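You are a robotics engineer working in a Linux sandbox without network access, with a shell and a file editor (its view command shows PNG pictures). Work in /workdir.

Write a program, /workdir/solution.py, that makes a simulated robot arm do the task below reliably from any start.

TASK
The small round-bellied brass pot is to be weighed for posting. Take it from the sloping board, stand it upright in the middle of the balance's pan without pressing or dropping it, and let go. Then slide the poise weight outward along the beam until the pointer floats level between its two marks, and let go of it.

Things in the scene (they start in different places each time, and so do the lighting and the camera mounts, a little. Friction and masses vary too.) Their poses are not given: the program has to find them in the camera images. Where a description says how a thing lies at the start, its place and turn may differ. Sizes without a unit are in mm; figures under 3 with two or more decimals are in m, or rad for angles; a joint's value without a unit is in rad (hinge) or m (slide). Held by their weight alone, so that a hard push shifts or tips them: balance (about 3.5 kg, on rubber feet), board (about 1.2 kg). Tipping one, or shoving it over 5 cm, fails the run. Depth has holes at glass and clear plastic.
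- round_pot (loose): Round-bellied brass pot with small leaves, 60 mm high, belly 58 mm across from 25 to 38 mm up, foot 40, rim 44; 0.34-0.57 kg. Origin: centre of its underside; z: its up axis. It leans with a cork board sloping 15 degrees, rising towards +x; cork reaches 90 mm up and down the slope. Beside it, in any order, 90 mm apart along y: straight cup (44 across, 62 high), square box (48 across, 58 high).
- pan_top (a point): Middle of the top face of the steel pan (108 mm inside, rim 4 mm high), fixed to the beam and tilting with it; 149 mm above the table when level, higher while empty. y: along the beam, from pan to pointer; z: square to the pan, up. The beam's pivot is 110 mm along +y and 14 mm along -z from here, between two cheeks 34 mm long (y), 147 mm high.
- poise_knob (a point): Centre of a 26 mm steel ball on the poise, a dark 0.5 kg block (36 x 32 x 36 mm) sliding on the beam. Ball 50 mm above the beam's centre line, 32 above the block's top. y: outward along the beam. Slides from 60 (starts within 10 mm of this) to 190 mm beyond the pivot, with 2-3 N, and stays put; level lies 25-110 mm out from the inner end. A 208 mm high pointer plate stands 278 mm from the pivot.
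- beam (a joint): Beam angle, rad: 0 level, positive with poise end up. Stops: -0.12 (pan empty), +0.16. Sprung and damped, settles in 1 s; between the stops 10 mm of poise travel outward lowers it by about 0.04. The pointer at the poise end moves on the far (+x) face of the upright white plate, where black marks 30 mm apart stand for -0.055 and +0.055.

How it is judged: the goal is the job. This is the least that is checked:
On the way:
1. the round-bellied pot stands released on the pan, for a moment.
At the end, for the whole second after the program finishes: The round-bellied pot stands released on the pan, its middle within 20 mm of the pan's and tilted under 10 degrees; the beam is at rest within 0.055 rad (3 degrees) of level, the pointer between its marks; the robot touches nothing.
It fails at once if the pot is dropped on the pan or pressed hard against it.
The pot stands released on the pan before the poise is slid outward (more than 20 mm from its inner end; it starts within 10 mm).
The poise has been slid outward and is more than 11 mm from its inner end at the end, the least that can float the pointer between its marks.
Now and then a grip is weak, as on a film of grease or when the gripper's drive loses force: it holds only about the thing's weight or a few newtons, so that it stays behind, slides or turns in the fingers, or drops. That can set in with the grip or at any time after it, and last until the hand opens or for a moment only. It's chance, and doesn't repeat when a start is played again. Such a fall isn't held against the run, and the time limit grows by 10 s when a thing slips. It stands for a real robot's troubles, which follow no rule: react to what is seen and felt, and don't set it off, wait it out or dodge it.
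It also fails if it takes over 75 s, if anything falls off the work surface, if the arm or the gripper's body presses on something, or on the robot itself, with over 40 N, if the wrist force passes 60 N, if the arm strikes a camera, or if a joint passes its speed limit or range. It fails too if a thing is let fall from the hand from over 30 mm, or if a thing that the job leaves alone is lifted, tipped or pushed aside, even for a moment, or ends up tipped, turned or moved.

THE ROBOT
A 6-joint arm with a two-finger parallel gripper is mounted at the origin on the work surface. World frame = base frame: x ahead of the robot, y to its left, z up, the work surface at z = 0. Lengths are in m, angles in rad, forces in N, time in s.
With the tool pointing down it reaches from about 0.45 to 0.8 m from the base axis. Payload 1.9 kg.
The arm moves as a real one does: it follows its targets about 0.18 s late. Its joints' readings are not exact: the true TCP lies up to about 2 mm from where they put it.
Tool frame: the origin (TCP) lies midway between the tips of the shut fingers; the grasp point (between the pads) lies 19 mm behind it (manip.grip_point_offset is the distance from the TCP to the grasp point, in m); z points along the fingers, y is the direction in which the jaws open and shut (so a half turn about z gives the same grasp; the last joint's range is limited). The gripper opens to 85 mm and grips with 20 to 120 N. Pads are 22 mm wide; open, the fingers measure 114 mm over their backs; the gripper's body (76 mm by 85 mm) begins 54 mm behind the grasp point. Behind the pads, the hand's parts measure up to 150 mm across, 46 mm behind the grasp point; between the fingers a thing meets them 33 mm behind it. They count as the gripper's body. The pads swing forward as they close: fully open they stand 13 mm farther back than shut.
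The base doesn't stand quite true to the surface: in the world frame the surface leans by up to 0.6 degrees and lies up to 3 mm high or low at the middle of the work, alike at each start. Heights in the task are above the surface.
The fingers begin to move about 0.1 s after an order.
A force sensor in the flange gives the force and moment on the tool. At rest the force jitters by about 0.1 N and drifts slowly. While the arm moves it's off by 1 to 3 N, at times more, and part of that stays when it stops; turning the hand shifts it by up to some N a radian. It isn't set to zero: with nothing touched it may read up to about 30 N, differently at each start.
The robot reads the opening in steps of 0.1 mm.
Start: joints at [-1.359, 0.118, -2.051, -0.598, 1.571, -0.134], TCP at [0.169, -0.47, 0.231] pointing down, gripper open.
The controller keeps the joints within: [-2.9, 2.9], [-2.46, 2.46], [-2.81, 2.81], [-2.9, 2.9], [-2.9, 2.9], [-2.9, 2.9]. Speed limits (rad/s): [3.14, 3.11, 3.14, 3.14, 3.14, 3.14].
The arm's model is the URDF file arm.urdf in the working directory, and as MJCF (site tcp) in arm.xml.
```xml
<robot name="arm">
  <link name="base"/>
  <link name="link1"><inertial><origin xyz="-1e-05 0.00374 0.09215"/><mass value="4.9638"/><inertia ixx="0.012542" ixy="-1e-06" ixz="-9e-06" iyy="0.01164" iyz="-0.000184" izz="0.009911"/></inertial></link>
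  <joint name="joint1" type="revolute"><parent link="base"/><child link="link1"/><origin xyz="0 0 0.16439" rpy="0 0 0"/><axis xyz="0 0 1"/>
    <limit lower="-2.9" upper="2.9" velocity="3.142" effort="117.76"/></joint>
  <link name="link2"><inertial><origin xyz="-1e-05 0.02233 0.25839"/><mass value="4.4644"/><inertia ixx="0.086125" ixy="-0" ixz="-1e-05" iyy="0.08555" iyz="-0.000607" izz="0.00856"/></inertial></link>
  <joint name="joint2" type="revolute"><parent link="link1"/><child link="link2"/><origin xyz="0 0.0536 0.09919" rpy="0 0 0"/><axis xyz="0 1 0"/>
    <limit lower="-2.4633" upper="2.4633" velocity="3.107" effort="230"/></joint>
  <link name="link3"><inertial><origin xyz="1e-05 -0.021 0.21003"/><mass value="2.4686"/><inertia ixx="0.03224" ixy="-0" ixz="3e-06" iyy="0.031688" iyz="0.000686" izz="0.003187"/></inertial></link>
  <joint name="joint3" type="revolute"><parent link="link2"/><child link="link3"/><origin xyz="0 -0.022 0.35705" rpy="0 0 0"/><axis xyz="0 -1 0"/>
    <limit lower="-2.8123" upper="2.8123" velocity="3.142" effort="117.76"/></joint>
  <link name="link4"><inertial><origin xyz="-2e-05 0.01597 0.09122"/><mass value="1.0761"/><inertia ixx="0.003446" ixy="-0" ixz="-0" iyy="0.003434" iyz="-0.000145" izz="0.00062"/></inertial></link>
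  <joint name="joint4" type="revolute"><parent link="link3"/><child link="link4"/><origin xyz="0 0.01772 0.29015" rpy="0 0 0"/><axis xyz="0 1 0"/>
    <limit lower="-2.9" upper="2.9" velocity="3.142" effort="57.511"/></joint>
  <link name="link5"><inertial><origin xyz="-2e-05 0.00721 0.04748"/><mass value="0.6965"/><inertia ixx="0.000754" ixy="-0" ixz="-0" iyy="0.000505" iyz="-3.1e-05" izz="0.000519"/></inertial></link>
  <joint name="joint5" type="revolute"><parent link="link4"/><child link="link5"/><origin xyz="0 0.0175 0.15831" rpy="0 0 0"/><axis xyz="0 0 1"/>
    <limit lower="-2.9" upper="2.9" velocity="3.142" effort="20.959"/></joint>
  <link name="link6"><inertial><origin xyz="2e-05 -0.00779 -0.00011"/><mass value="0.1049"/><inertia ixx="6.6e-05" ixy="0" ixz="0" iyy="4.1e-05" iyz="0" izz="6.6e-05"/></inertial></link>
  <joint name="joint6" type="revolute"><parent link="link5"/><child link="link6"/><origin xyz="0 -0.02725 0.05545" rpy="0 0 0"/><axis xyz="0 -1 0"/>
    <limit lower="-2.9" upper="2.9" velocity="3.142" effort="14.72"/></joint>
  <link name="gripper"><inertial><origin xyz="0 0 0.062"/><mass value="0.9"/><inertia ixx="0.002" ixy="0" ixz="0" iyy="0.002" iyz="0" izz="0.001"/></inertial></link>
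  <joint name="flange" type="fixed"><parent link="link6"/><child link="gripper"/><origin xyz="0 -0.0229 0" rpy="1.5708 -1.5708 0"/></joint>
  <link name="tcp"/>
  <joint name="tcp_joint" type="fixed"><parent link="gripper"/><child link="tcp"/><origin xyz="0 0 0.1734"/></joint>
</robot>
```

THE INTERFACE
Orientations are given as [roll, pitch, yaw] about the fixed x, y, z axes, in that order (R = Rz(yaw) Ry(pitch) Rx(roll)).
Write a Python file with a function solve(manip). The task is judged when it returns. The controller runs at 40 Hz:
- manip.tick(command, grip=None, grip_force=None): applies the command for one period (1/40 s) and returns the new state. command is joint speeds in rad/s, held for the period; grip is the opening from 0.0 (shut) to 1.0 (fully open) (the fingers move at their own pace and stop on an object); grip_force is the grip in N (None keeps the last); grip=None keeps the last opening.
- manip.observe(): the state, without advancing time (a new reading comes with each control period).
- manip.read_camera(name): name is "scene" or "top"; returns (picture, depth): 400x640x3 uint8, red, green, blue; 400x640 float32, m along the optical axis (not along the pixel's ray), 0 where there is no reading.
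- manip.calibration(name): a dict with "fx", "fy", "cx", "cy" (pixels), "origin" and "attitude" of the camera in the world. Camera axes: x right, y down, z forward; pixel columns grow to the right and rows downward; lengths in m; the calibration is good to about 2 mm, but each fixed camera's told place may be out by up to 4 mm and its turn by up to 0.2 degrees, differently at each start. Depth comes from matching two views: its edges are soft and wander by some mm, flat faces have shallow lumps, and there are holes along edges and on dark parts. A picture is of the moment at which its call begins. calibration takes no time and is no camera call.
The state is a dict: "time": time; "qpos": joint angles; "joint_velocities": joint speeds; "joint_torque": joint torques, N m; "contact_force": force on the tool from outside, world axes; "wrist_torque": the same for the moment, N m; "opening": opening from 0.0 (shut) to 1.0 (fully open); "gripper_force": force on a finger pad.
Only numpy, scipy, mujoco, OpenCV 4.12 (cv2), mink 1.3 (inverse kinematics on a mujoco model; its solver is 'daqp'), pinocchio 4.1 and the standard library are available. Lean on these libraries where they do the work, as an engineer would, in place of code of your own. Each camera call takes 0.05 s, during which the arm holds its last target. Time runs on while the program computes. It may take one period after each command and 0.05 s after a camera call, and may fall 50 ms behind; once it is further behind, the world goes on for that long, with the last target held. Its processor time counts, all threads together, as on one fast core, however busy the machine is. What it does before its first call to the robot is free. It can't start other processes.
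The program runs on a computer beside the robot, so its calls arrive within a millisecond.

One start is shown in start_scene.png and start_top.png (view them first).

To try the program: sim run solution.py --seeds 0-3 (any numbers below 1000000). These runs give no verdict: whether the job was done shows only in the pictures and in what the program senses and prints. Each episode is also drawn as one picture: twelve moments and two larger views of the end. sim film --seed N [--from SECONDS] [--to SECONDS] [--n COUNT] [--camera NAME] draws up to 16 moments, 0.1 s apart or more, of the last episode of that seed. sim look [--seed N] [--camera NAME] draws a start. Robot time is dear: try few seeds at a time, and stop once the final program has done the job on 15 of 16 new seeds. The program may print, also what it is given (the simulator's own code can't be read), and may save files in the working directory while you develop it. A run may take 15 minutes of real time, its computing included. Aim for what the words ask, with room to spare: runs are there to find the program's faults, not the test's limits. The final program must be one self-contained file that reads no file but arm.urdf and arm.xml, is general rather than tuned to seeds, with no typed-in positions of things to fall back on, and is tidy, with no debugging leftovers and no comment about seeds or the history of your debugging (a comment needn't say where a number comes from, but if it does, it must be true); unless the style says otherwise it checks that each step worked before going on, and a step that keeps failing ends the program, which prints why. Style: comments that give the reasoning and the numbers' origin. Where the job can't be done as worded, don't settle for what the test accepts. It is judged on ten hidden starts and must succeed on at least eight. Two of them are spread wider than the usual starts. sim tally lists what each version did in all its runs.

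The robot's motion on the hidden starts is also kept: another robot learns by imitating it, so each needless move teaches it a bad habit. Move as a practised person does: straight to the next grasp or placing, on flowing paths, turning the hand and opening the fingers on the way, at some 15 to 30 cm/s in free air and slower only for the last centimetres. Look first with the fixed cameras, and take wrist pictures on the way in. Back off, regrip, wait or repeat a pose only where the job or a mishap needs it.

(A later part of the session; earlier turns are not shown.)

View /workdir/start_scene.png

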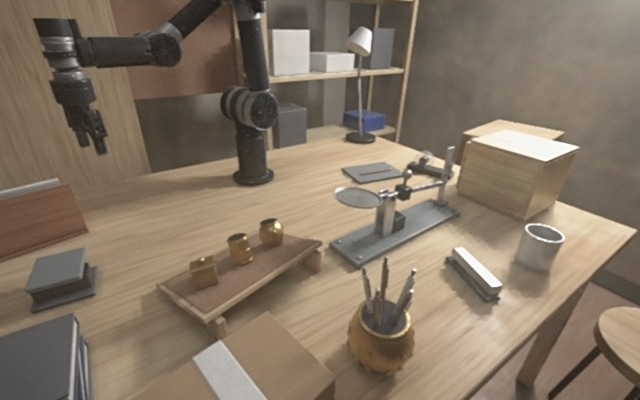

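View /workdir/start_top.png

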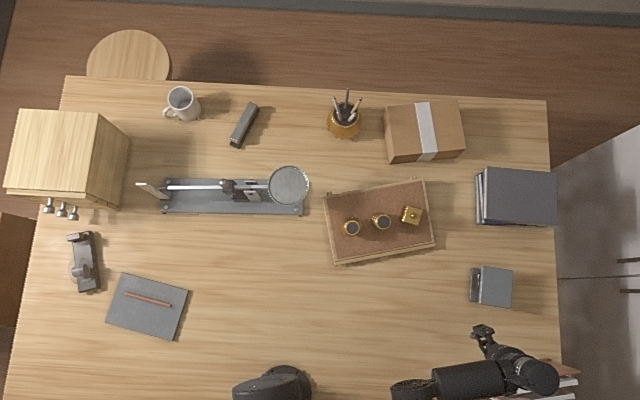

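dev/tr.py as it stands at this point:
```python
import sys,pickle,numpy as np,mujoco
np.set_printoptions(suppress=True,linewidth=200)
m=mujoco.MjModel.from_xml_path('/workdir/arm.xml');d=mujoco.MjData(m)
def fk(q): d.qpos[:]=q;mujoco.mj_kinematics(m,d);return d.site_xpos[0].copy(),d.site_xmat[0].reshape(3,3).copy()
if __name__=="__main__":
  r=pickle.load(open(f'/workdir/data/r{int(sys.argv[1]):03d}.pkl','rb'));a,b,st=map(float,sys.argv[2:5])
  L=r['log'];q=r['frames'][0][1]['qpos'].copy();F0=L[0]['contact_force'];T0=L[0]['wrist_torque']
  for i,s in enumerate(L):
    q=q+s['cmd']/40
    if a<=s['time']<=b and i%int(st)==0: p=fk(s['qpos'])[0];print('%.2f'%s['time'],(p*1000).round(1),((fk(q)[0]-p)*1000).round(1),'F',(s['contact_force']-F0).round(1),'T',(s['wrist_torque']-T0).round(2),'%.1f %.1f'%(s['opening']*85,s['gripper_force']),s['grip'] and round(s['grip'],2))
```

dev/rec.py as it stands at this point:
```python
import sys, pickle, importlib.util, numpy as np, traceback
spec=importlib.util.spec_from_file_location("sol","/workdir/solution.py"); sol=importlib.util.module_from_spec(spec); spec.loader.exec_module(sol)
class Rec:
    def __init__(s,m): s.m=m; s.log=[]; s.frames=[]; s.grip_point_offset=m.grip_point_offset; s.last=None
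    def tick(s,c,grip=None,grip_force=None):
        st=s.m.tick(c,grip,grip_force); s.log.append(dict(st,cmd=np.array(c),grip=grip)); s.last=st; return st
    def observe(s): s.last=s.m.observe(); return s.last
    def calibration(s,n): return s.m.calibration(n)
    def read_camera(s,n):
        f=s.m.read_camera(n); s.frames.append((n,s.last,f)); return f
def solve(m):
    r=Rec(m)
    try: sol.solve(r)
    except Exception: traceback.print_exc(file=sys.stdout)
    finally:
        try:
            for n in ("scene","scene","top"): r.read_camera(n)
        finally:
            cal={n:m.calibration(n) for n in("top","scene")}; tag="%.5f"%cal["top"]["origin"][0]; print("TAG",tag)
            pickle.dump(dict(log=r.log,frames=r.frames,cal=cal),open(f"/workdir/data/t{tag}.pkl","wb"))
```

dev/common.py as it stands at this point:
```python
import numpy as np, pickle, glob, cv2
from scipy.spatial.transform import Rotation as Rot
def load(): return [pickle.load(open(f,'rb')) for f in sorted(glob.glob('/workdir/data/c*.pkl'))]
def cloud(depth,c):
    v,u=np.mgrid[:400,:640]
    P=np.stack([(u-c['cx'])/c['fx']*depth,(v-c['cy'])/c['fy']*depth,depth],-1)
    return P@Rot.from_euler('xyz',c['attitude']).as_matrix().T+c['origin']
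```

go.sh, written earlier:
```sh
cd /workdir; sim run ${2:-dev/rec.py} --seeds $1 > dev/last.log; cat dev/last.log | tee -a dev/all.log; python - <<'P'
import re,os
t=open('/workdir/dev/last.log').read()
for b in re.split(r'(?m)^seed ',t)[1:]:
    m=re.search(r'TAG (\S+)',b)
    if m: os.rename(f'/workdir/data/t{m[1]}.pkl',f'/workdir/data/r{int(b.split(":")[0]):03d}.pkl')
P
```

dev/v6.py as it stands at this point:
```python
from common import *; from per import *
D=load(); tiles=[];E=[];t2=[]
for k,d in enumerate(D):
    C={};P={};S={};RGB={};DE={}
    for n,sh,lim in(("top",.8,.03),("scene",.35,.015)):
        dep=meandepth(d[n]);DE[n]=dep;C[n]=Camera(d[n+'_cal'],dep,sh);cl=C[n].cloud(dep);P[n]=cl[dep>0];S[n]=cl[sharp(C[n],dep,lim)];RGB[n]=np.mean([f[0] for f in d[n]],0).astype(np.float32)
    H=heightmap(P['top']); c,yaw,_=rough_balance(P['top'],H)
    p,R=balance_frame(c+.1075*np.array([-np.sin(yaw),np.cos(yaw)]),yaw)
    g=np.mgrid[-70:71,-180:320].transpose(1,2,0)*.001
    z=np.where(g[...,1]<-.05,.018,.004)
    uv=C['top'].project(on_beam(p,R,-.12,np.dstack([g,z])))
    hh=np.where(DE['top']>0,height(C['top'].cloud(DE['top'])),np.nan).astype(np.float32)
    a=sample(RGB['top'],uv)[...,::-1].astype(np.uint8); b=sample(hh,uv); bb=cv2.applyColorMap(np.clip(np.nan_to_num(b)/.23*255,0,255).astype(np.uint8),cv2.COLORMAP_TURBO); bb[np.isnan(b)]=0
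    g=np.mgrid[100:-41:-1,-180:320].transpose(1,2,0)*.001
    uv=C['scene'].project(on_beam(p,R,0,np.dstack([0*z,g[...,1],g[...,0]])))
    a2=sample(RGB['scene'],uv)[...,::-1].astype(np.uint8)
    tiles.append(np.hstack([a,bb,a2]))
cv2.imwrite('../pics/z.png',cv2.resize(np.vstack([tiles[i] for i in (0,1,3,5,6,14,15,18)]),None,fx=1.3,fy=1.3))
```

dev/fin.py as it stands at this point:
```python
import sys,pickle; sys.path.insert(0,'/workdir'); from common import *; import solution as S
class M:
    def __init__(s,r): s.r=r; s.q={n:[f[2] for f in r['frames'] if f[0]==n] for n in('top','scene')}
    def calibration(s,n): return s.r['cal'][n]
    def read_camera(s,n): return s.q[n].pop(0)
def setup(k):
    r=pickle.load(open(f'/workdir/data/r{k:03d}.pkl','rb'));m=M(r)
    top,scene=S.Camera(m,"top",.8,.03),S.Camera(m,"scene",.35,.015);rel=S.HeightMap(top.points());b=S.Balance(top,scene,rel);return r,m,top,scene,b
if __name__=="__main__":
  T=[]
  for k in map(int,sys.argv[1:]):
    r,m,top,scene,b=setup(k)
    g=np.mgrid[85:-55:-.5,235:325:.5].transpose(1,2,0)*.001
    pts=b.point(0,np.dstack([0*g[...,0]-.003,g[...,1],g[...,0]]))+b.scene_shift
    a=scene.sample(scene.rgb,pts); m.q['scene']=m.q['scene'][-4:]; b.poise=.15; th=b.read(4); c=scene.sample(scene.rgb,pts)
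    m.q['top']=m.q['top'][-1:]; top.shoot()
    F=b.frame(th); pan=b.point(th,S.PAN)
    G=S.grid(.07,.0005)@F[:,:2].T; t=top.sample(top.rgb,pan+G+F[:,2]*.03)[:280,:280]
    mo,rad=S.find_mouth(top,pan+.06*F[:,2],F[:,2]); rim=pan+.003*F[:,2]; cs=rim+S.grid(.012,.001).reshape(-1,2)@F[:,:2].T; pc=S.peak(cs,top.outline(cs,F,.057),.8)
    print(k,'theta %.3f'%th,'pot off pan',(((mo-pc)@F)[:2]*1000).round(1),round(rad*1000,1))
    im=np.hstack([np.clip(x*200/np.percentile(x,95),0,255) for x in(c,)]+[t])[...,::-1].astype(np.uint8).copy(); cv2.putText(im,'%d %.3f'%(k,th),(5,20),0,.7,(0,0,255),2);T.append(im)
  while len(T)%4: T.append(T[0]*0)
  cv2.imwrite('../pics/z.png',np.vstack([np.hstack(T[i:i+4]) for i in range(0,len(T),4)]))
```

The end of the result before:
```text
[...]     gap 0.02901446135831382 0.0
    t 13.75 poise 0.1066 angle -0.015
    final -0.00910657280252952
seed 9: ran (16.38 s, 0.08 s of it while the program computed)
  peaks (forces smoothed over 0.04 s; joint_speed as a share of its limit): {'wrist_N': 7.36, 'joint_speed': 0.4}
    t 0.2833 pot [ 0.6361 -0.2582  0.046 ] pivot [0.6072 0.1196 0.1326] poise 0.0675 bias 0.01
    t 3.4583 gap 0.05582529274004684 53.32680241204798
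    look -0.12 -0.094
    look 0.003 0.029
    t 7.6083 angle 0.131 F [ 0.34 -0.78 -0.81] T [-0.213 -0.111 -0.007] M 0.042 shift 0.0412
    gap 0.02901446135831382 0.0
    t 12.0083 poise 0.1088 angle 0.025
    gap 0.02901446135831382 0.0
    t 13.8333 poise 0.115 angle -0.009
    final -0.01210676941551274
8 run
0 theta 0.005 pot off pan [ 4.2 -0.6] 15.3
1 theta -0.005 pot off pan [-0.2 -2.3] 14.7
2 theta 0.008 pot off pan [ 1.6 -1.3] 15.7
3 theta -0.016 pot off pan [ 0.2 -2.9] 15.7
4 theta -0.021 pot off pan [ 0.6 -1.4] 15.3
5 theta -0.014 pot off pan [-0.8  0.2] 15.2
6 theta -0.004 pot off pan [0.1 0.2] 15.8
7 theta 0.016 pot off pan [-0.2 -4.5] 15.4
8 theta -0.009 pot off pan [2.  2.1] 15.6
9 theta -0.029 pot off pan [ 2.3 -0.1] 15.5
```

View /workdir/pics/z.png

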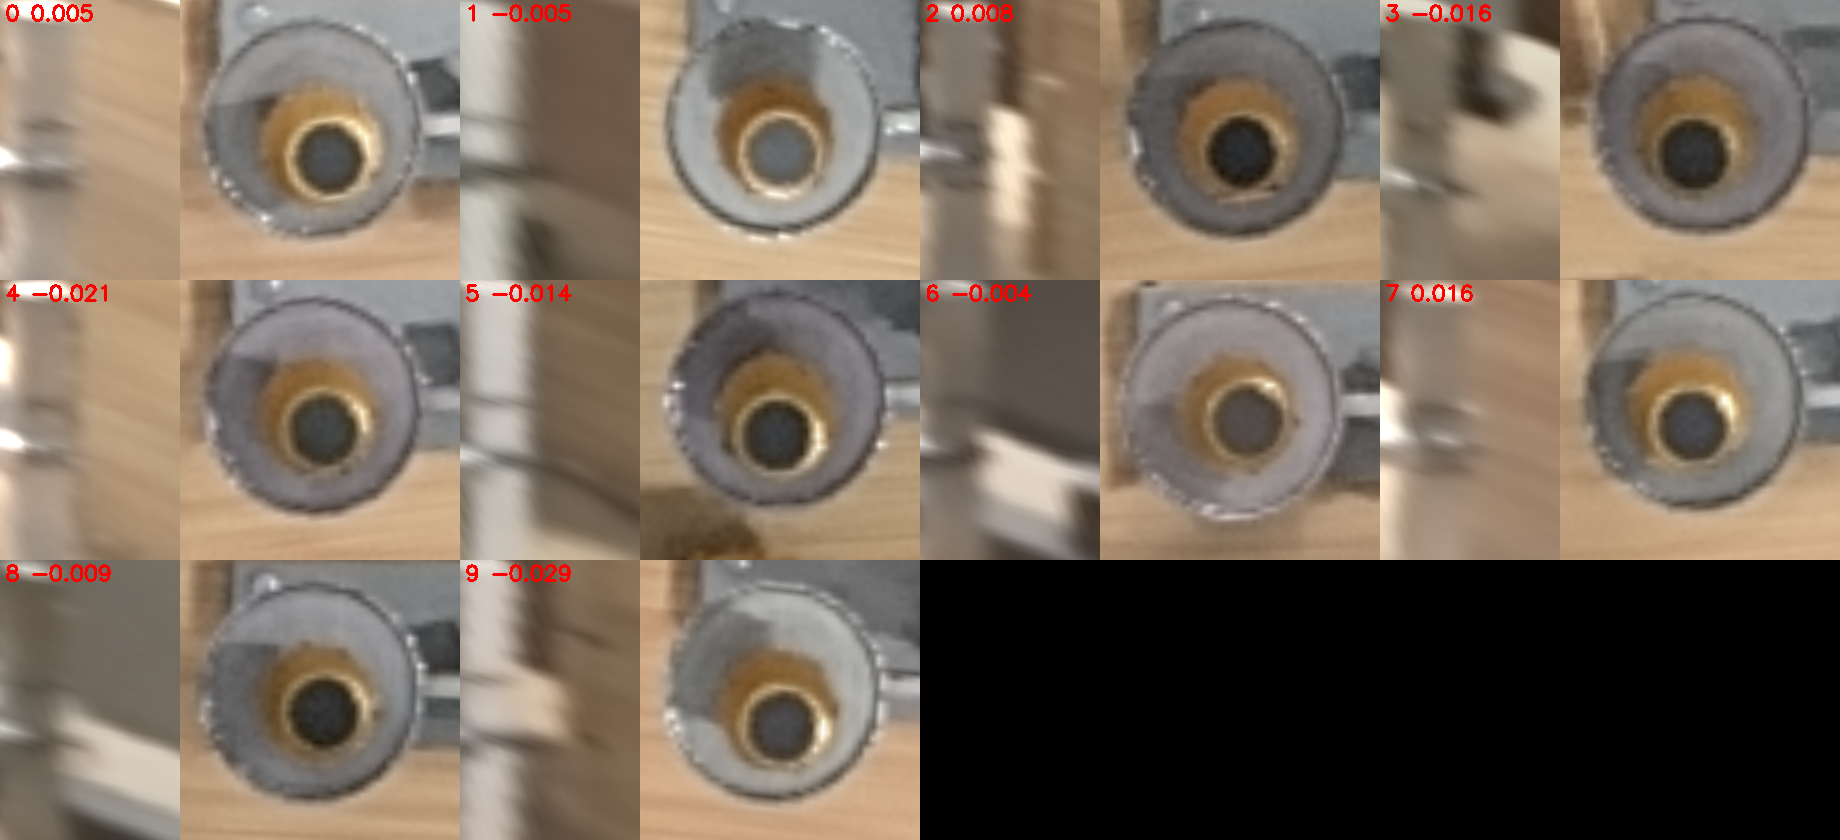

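```bash
cd /workdir/dev; cat > w.py <<'E'
from fin import *; from tr import fk
for k in range(10):
    r,m,top,scene,b=setup(k);L=r['log']
    F=np.array([s['contact_force'] for s in L])@b.rot;T=np.array([s['wrist_torque'] for s in L])@b.rot;g=np.array([s['opening']*85 for s in L]);gf=np.array([s['gripper_force'] for s in L])
    i=[j for j,s in enumerate(L) if s['grip']==1.0][0]
    j0=[j for j,s in enumerate(L) if s['grip'] and abs(s['grip']-.34)<.01][0]; j1=[j for j,s in enumerate(L) if s['grip'] and abs(s['grip']-.588)<.01][0]
    dF=F[j1-8:j1+3].mean(0)-F[j1+8:j1+30].mean(0); dT=T[j1-8:j1+3].mean(0)-T[j1+8:j1+30].mean(0)
    p,R=fk(L[j1]['qpos'])
    print(k,'push',dF.round(2),dT.round(3),'lever',round(dT[0]/dF[1],3),round(-dT[1]/dF[0],3),'noise',F[j1+10:j1+34].std(0).round(2),T[j1+10:j1+34].std(0).round(3))
    for a in(-14,-9,-4,1): print('     ',(F[i+a-2:i+a+3].mean(0)-F[i+9:i+22].mean(0)).round(2),(T[i+a-2:i+a+3].mean(0)-T[i+9:i+22].mean(0)).round(3),end='')
    print()
E
python w.py
cat > ptr.py <<'E'
from fin import *
T=[]
for k in map(int,sys.argv[1:]):
    r,m,top,scene,b=setup(k)
    c=b.point(0,[0,.27,0])+b.scene_shift; l=(c-scene.origin)@scene.rot; u,v=(l[:2]/l[2]*scene.focal+scene.centre).astype(int)
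    a=scene.rgb; m.q['scene']=m.q['scene'][-4:]; b.poise=.15; th=b.read(4)
    im=np.hstack([cv2.resize(x[v-16:v+16,u-12:u+10],None,fx=11,fy=11,interpolation=cv2.INTER_CUBIC) for x in(a,scene.rgb)]); im=np.clip(im*220/np.percentile(im,97),0,255)[...,::-1].astype(np.uint8).copy()
    cv2.putText(im,'%d %.3f'%(k,th),(5,20),0,.7,(0,0,255),2);T.append(im)
while len(T)%4: T.append(T[0]*0)
cv2.imwrite('../pics/z.png',np.vstack([np.hstack(T[i:i+4]) for i in range(0,len(T),4)]))
E
python ptr.py 0 1 2 3 4 5 6 7 8 9
```

View /workdir/pics/z.png

```text
0 push [-1.69 -2.05 -0.7 ] [-0.353  0.282 -0.019] lever 0.172 0.167 noise [0.17 0.18 0.18] [0.008 0.007 0.008]
      [-0.04 -0.53 -2.71] [-0.035 -0.069  0.002]      [-0.17 -0.21 -2.63] [-0.067  0.021  0.01 ]      [-0.48 -0.79 -2.26] [-0.185  0.064 -0.002]      [-0.18 -0.87 -2.05] [-0.225  0.043 -0.001]
1 push [-1.44 -1.59 -0.2 ] [-0.345  0.265 -0.015] lever 0.218 0.184 noise [0.17 0.14 0.17] [0.005 0.007 0.007]
      [-0.17  0.21 -1.76] [-0.045 -0.007 -0.014]      [-0.17 -0.23 -1.83] [-0.127  0.04  -0.004]      [-0.17 -0.79 -1.18] [-0.194  0.088  0.01 ]      [ 0.01 -0.53 -1.26] [-0.162  0.024 -0.002]
2 push [-2.11 -2.06 -0.42] [-0.357  0.34  -0.024] lever 0.174 0.161 noise [0.17 0.16 0.14] [0.007 0.006 0.007]
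      [ 0.5  -0.3  -2.93] [-0.065 -0.053 -0.007]      [-0.02 -0.02 -2.74] [-0.103  0.054  0.001]      [ 0.06 -0.7  -2.45] [-0.249  0.097  0.005]      [ 0.22 -0.87 -2.4 ] [-0.266  0.055  0.011]
3 push [-1.9  -1.86  0.17] [-0.357  0.368 -0.031] lever 0.191 0.194 noise [0.13 0.2  0.19] [0.006 0.008 0.006]
      [ 0.23  0.31 -2.54] [-0.048 -0.035  0.007]      [ 0.18  0.14 -2.47] [-0.088  0.005  0.001]      [-0.27 -0.31 -2.02] [-0.208  0.075  0.003]      [-0.09 -0.47 -1.99] [-0.232  0.047  0.004]
4 push [-0.76 -2.11 -0.42] [-0.361  0.124 -0.006] lever 0.171 0.164 noise [0.15 0.16 0.17] [0.008 0.007 0.009]
      [-0.04  0.06 -1.71] [-0.013 -0.067 -0.015]      [-0.47  0.17 -1.22] [-0.024  0.04  -0.001]      [-0.45 -0.7  -0.91] [-0.197  0.042 -0.005]      [ 0.   -0.83 -0.92] [-0.217 -0.012 -0.008]
5 push [-2.15 -1.76 -0.27] [-0.353  0.395 -0.03 ] lever 0.2 0.184 noise [0.22 0.14 0.15] [0.007 0.008 0.008]
      [-0.12  0.16 -1.26] [-0.016 -0.03   0.008]      [-0.34 -0.03 -1.3 ] [-0.07   0.048  0.012]      [-0.37 -0.6  -1.1 ] [-0.207  0.054  0.018]      [-0.02 -0.72 -1.05] [-0.224  0.027  0.008]
6 push [-1.26 -1.89 -0.5 ] [-0.351  0.189 -0.018] lever 0.186 0.149 noise [0.17 0.17 0.14] [0.007 0.007 0.009]
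      [ 0.15 -0.11 -3.11] [-0.054 -0.056 -0.016]      [-0.12  0.07 -3.17] [-0.102  0.054 -0.008]      [-0.28 -0.4  -2.6 ] [-0.219  0.078 -0.006]      [-0.2  -0.6  -2.88] [-0.245  0.05  -0.005]
7 push [ 1.71 -1.3  -0.25] [-0.353 -0.381  0.04 ] lever 0.272 0.223 noise [0.14 0.2  0.16] [0.006 0.006 0.006]
      [ 0.06  0.17 -3.05] [-0.068 -0.03  -0.002]      [-0.23  0.01 -2.8 ] [-0.117  0.064  0.009]      [-0.14 -0.5  -2.57] [-0.228  0.051  0.006]      [ 0.03 -0.52 -2.71] [-0.241  0.012  0.009]
8 push [-2.1  -2.06 -0.51] [-0.351  0.401 -0.033] lever 0.17 0.192 noise [0.14 0.16 0.17] [0.009 0.008 0.005]
      [ 0.23  0.25 -0.72] [-0.012 -0.046 -0.   ]      [-0.15  0.27 -0.71] [-0.041  0.022  0.004]      [-0.49 -0.49 -0.51] [-0.185  0.116  0.005]      [-0.36 -0.49 -0.76] [-0.217  0.1    0.007]
9 push [-1.97 -1.9  -0.82] [-0.346  0.354 -0.027] lever 0.182 0.18 noise [0.19 0.16 0.18] [0.009 0.008 0.007]
      [ 0.08  0.5  -0.85] [-0.016 -0.012  0.011]      [-0.35 -0.09 -0.88] [-0.075  0.062  0.014]      [ 0.25 -0.81 -0.74] [-0.219 -0.085 -0.001]      [ 0.44 -0.77 -0.75] [-0.205 -0.107 -0.004]
```

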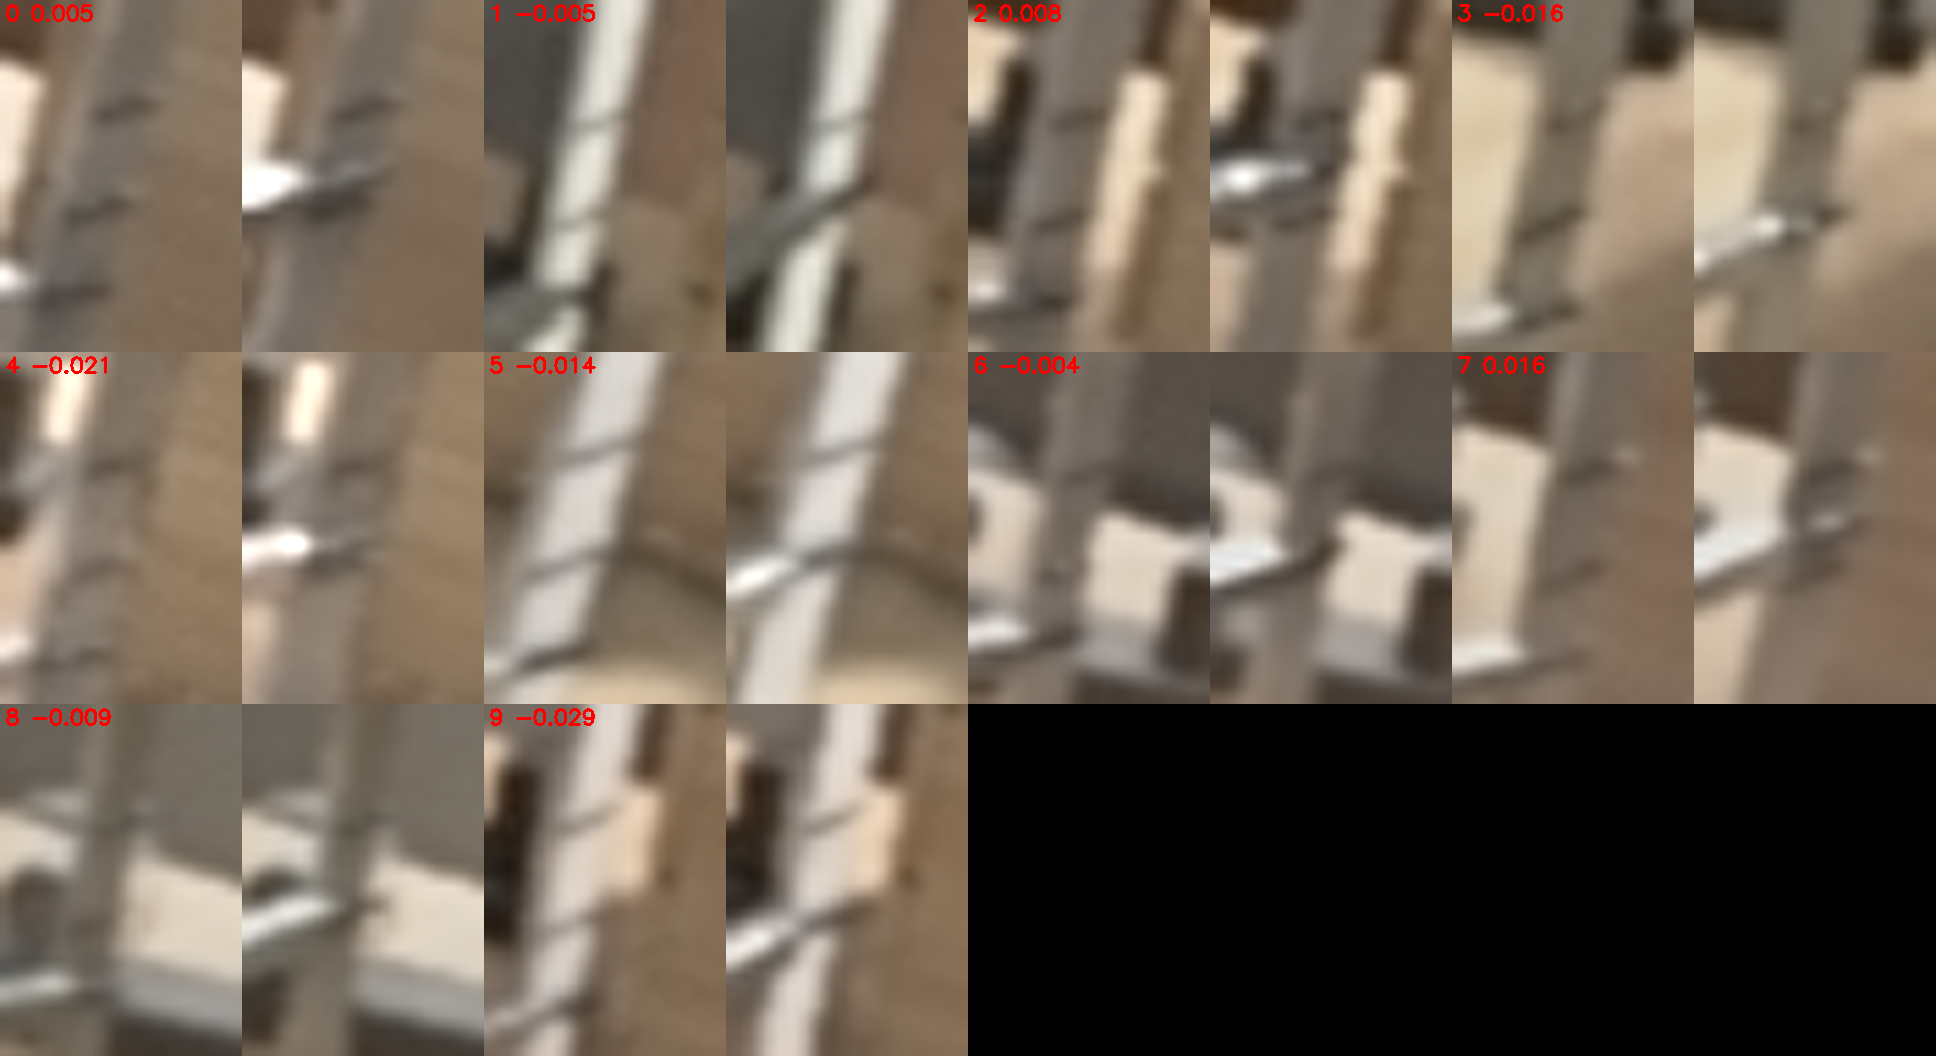

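```bash
cd /workdir; cat > dev/drop.py <<'E'
import sys; sys.path.insert(0,'/workdir/dev')
import rec, numpy as np
from rec import sol
class Drop(rec.Rec):
    t0=None; done=False
    def tick(s,c,grip=None,grip_force=None):
        if s.t0 is None and s.last["gripper_force"]>30:
            s.t0=s.last["time"]; s.when=0.45+1.5*((s.m.calibration("top")["origin"][0]*1e4)%1); print("drop at",s.when)
        if s.t0 and not s.done:
            dt=s.last["time"]-s.t0-s.when
            if 0<dt<.2: grip=0.70
            elif dt>=.2: grip=0.; s.done=True
        return super().tick(c,grip,grip_force)
orig=sol.solve
def both(m):
    a=sol.Arm(m);p,R=a.pos,a.rot
    orig(m)
    a=sol.Arm(m); a.move([a.pos*[1,1,0]+[0,0,.3],p*[1,1,0]+[.1,0,.3],p],R); a.hold(.3); m.read_camera("top")
if not hasattr(sol,"main"): sol.solve=both
rec.Rec=Drop
solve=rec.solve
E
bash dev/go.sh 20-27 dev/drop.py | grep -v -e fits -e TAG -e printed -e drawn
cd dev; cat > dv.py <<'E'
from common import *; import sys
T=[]
for k in map(int,sys.argv[1:]):
    r=pickle.load(open(f'/workdir/data/r{k:03d}.pkl','rb'))
    t=r['frames'][-1][2][0][110:310,190:490]; s=r['frames'][-2][2][0][150:350,140:440]
    im=cv2.resize(np.hstack([t,s])[...,::-1],None,fx=1.7,fy=1.7,interpolation=cv2.INTER_CUBIC);cv2.putText(im,str(k),(5,20),0,.7,(0,0,255),2);T.append(im)
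if len(T)%2:T.append(T[0]*0)
cv2.imwrite('../pics/z.png',np.vstack([np.hstack(T[i:i+2]) for i in range(0,len(T),2)]))
E
python dv.py 20 21 22 23 24 25 26 27
```

View /workdir/pics/z.png

```text
seed 20: ran (9.62 s, 0.07 s of it while the program computed)
  peaks (forces smoothed over 0.04 s; joint_speed as a share of its limit): {'wrist_N': 8.88, 'joint_speed': 0.45}
    t 0.2667 pot [ 0.4551 -0.4039  0.0454] pivot [0.6517 0.0315 0.1328] poise 0.0654 bias -0.009
    drop at 0.9455514484061041
    t 2.7167 gap 0.05594771662763467 52.89111308287829
    lost 3.9917
seed 21: stopped at 9.43 s: the force at the wrist passed 60 N (9.43 s, 0.07 s of it while the program computed)
  peaks (forces smoothed over 0.04 s; joint_speed as a share of its limit): {'wrist_N': 60.12, 'joint_speed': 0.48}
    t 0.275 pot [ 0.593  -0.282   0.0463] pivot [0.654  0.0534 0.1328] poise 0.0666 bias 0.011
    drop at 1.7757467664577689
    t 3.275 gap 0.05582529274004684 52.69920498132706
    look -0.191 0.148
    t 6.825 angle 0.156 F [-9.96 -5.4  47.3 ] T [-1.258  2.56   0.036] M -5.355 shift -1.0526
    gap 0.08459490632318502 27.13630543090403
    Exception ignored in: <_io.TextIOWrapper mode='rw' encoding='UTF-8'>
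    Traceback (most recent call last):
    BrokenPipeError: [Errno 32] Broken pipe
seed 22: ran (11.83 s, 0.06 s of it while the program computed)
  peaks (forces smoothed over 0.04 s; joint_speed as a share of its limit): {'wrist_N': 10.14, 'joint_speed': 0.28}
    t 0.2583 pot [ 0.6458 -0.2722  0.0464] pivot [0.4835 0.1364 0.132 ] poise 0.0611 bias 0.002
    drop at 1.6943567478919703
    t 3.4333 gap 0.05582529274004684 52.70350206177682
    lost 5.4583
seed 23: ran (10.15 s, 0.07 s of it while the program computed)
  peaks (forces smoothed over 0.04 s; joint_speed as a share of its limit): {'wrist_N': 10.32, 'joint_speed': 0.51}
    t 0.275 pot [ 0.5106 -0.1427  0.0458] pivot [0.492  0.1328 0.1321] poise 0.065 bias 0.013
    drop at 0.5831217266913427
    t 3.325 gap 0.05582529274004684 52.19162672990933
    lost 4.25
seed 24: ran (10.42 s, 0.12 s of it while the program computed)
  peaks (forces smoothed over 0.04 s; joint_speed as a share of its limit): {'wrist_N': 9.57, 'joint_speed': 0.31}
    t 0.3167 pot [ 0.6096 -0.313   0.0457] pivot [0.6465 0.1788 0.1328] poise 0.0619 bias 0.017
    drop at 0.7586021824310591
    t 3.3417 gap 0.055702868852459016 52.60737753007561
    lost 4.4417
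seed 25: ran (10.66 s, 0.16 s of it while the program computed)
  peaks (forces smoothed over 0.04 s; joint_speed as a share of its limit): {'wrist_N': 9.56, 'joint_speed': 0.3}
    t 0.3583 pot [ 0.6042 -0.3388  0.0459] pivot [0.5906 0.1732 0.1325] poise 0.0611 bias 0.022
    drop at 0.9819693125529738
    t 3.3333 gap 0.05582529274004684 52.44459462817758
    lost 4.6583
seed 26: ran (10.18 s, 0.06 s of it while the program computed)
  peaks (forces smoothed over 0.04 s; joint_speed as a share of its limit): {'wrist_N': 10.17, 'joint_speed': 0.23}
    t 0.2583 pot [ 0.5177 -0.4614  0.0454] pivot [0.6051 0.0301 0.1326] poise 0.0654 bias 0.007
    drop at 1.2174584133185362
    t 2.8583 gap 0.05582529274004684 52.41197875700891
    lost 4.4083
seed 27: ran (10.4 s, 0.05 s of it while the program computed)
  peaks (forces smoothed over 0.04 s; joint_speed as a share of its limit): {'wrist_N': 9.28, 'joint_speed': 0.34}
    t 0.25 pot [ 0.5796 -0.2939  0.0459] pivot [0.5594 0.1944 0.1324] poise 0.0624 bias 0.003
    drop at 0.897253875596516
    t 3.2 gap 0.05582529274004684 54.24623787752353
    lost 4.425
8 run
Traceback (most recent call last):
  File "/workdir/dev/dv.py", line 4, in <module>
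    r=pickle.load(open(f'/workdir/data/r{k:03d}.pkl','rb'))
                  ~~~~^^^^^^^^^^^^^^^^^^^^^^^^^^^^^^^^^^^^
FileNotFoundError: [Errno 2] No such file or directory: '/workdir/data/r021.pkl'
```

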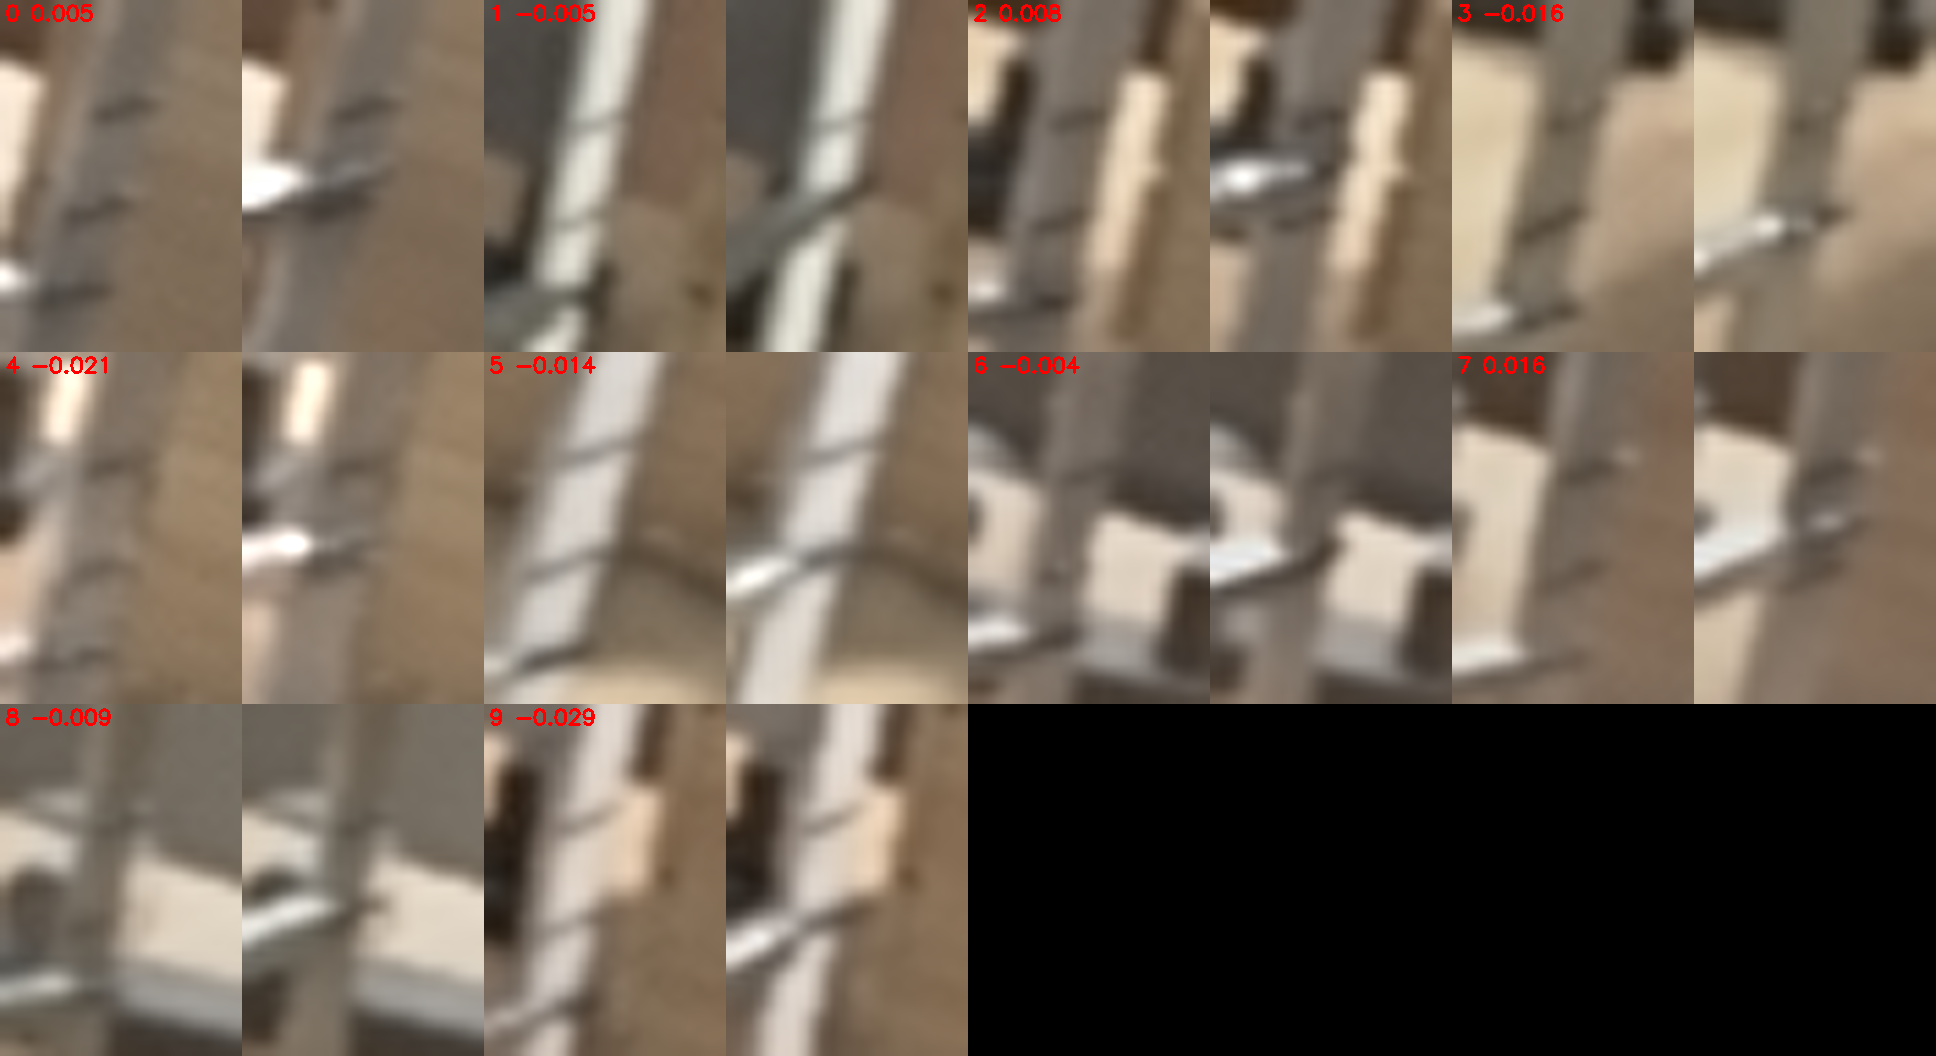

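```bash
cd /workdir/dev; python dv.py 20 22 23 24 25 26 27
```

View /workdir/pics/z.png

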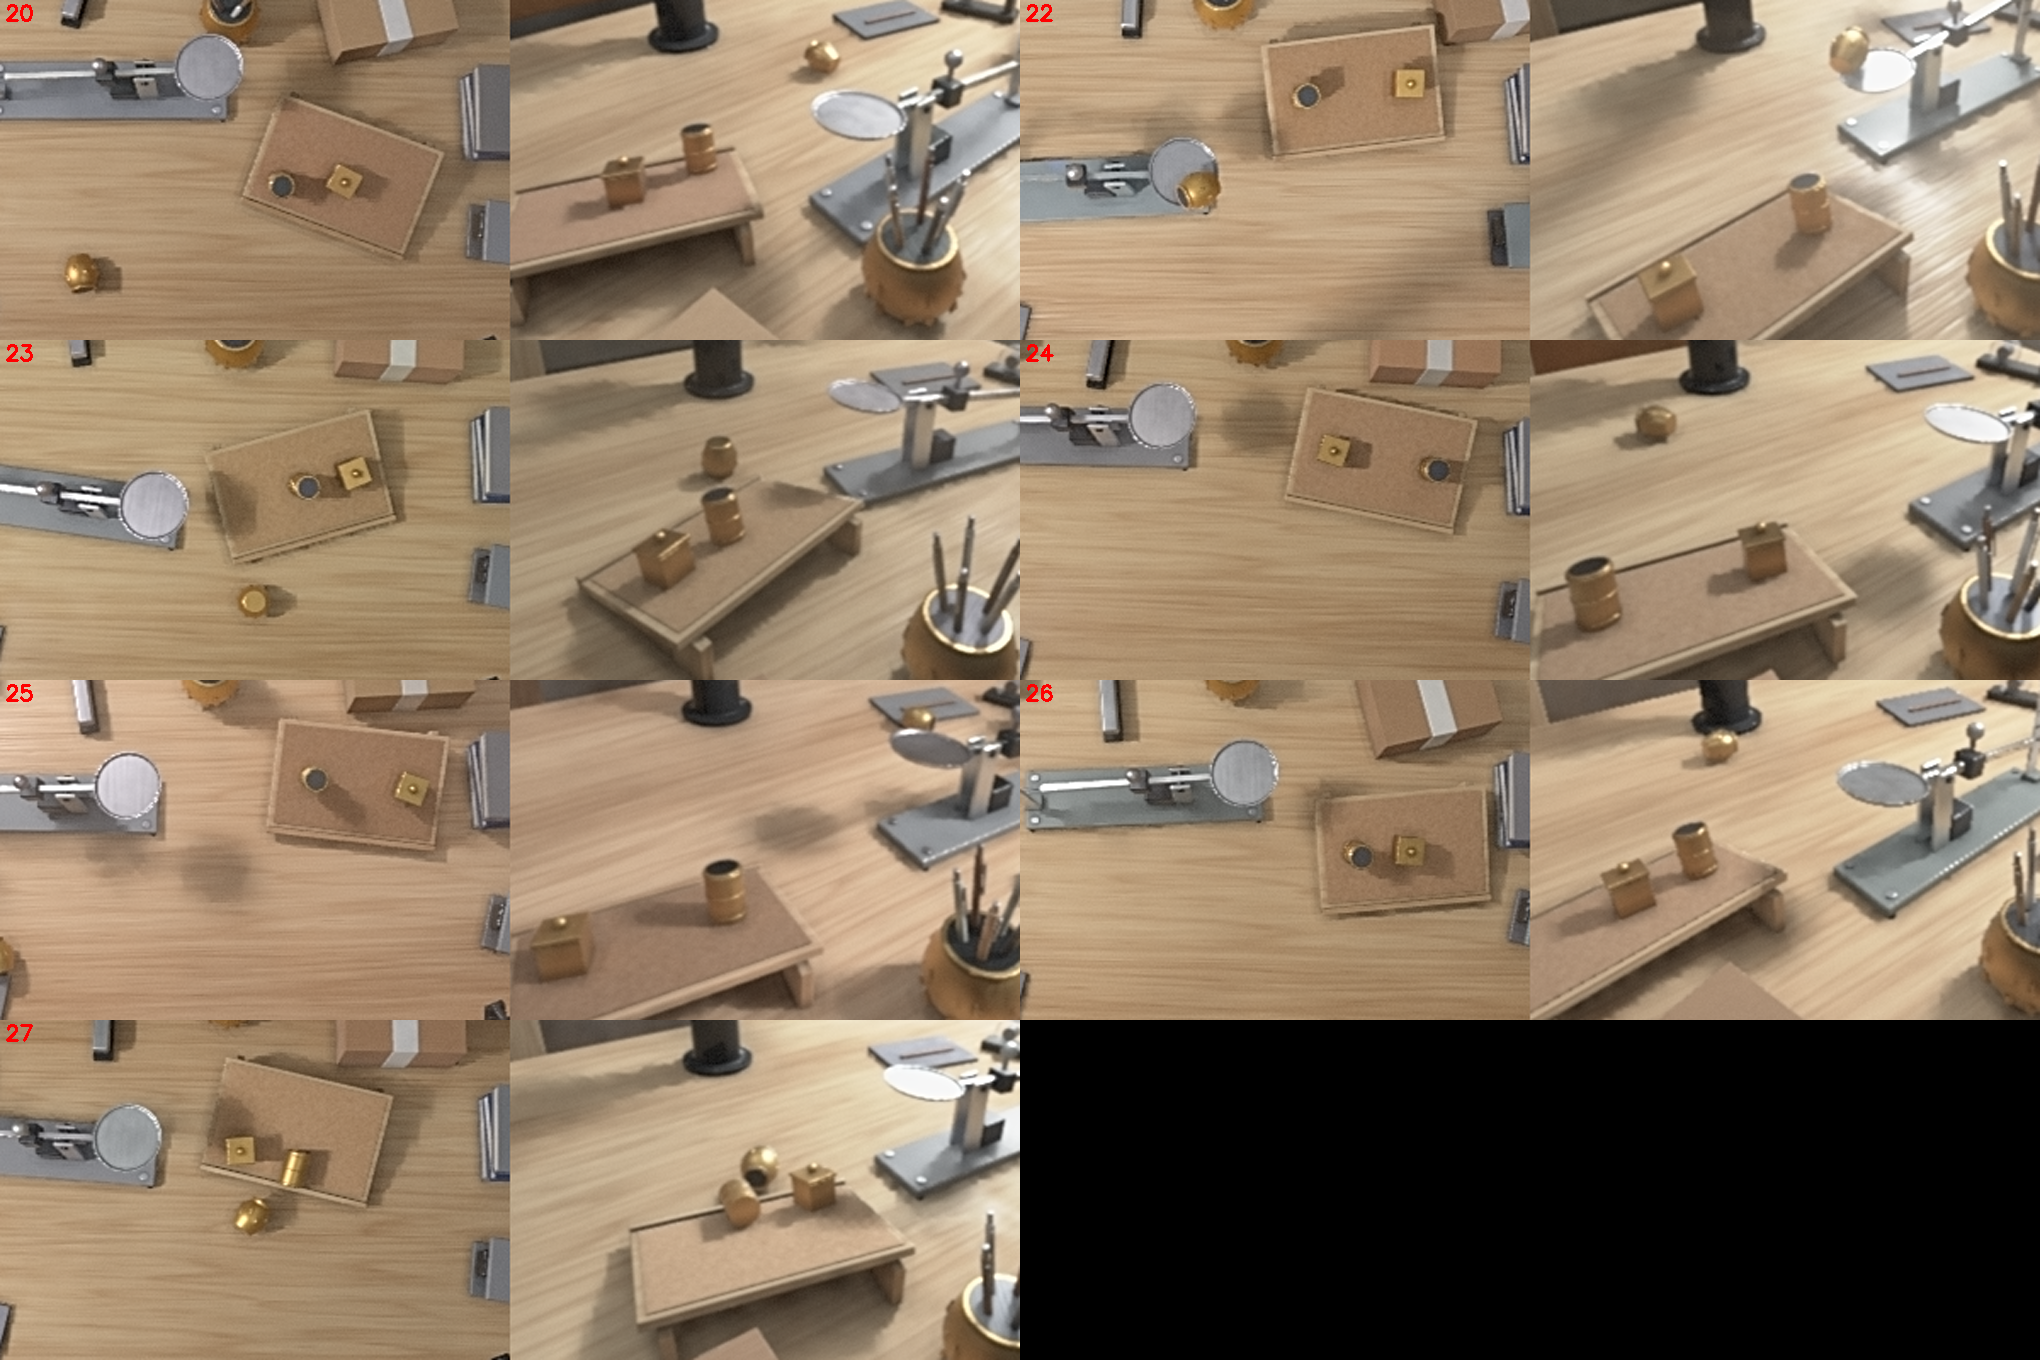

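```bash
cd /workdir/dev; cat > pn.py <<'E'
from fin import *
def pan_angle(b,cam,th=0.):
    P=cam.points(sharp=False); P=P[np.linalg.norm(P-b.point(0,S.PAN),axis=1)<.09]-b.scene_shift
    for tol in(.014,.007,.005):
        L=(P-b.pivot)@b.frame(th)-S.PAN; r=np.hypot(L[:,0],L[:,1]); v=S.unit(((cam.origin-b.pivot)@b.rot)[:2])
        k=(r>.030)&(r<.046)&(abs(L[:,2])<tol)&(L[:,:2]@v>0)
        th+=np.median(L[k,2]/(L[k,1]-.11))
    return th,k.sum()
def up(cam,base,n):
    F=S.axes([0,1,0],n); g=S.grid(.008,.002)@F[:,:2].T
    w=lambda p:np.median((lambda c:(c[...,0]-c[...,2]))(cam.sample(cam.rgb,p)))
    v=cam.origin-base; v=S.unit(v-n*(v@n))
    return w(base+.06*n+g), w(base+.03*n+.029*v+S.grid(.01,.002)@np.array([n,np.cross(n,v)]))
for k in range(10):
    r,m,top,scene,b=setup(k); a0=pan_angle(b,scene,-.12)[0]+.12
    base,B=S.find_pot_on_board(top,scene,S.HeightMap(top.points())); u0=up(scene,base,B[:,2]),up(top,base,B[:,2])
    fr=m.q['scene']; out=[]; b.poise=.15
    for sel in(fr[2:4],fr[-6:-4],fr[-4:-2],fr[-2:]):
        m.q['scene']=list(sel); t=b.read(2); p,n=pan_angle(b,scene,t); out.append('%.3f/%.3f(%d)'%(t,p-a0,n))
    n=b.frame(t)[:,2]; pan=b.point(t,S.PAN)+b.scene_shift; pl,res=S.fit_standing(scene.points(sharp=True),pan,n,S.POT)
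    print(k,round(a0,3),*out,((pl-pan)@b.rot*1000).round(1),round(res*1000,1),np.round(up(scene,pl,n)),np.round(u0).ravel())
E
python pn.py | grep -v fits
```

```text
0 0.001 0.119/0.110(176) 0.016/-0.002(170) 0.005/0.004(164) 0.006/-0.001(178) [-2.3 -4.3 -0. ] 1.2 [15. 45.] [21. 52.  3. 72.]
1 0.005 0.135/0.102(226) -0.002/-0.020(164) 0.002/-0.014(170) -0.016/-0.010(178) [-5.  -4.4  0.1] 1.6 [ 9. 56.] [25. 66. -1. 79.]
2 0.004 0.117/0.121(188) 0.008/0.019(185) 0.006/0.020(185) 0.010/0.022(179) [-5.2 -3.9 -0. ] 1.2 [11. 57.] [19. 65. -2. 68.]
3 0.009 0.121/0.096(326) -0.007/-0.029(305) -0.012/-0.029(309) -0.018/-0.031(310) [-5.1 -4.8  0.1] 1.0 [ 8. 44.] [15. 51.  2. 54.]
4 0.01 0.118/0.122(237) -0.018/-0.009(211) -0.017/-0.001(202) -0.018/-0.002(218) [-5.2 -4.   0.1] 1.6 [16. 44.] [20. 51.  4. 63.]
5 0.006 0.111/0.088(346) -0.012/-0.026(301) -0.019/-0.026(298) -0.003/-0.027(315) [-3.5 -4.9  0. ] 1.4 [ 5. 51.] [22. 64.  2. 68.]
6 0.01 0.111/0.090(129) -0.004/-0.032(105) -0.006/-0.031(100) -0.002/-0.028(108) [-6.9 -5.2  0. ] 1.4 [14. 44.] [14. 52. 13. 56.]
7 0.003 0.105/0.095(201) 0.013/0.018(192) 0.007/0.011(187) 0.026/0.013(203) [-5.9 -6.9 -0.2] 1.1 [14. 49.] [21. 54.  1. 57.]
8 0.006 0.130/0.091(180) -0.006/-0.038(150) -0.003/-0.031(148) -0.012/-0.040(151) [-0.1 -2.7  0. ] 1.1 [25. 39.] [23. 49.  1. 55.]
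9 -0.004 0.123/0.111(268) -0.029/-0.027(241) -0.030/-0.027(230) -0.027/-0.027(228) [-1.9 -2.7  0.1] 1.1 [15. 54.] [12. 72.  6. 80.]
```

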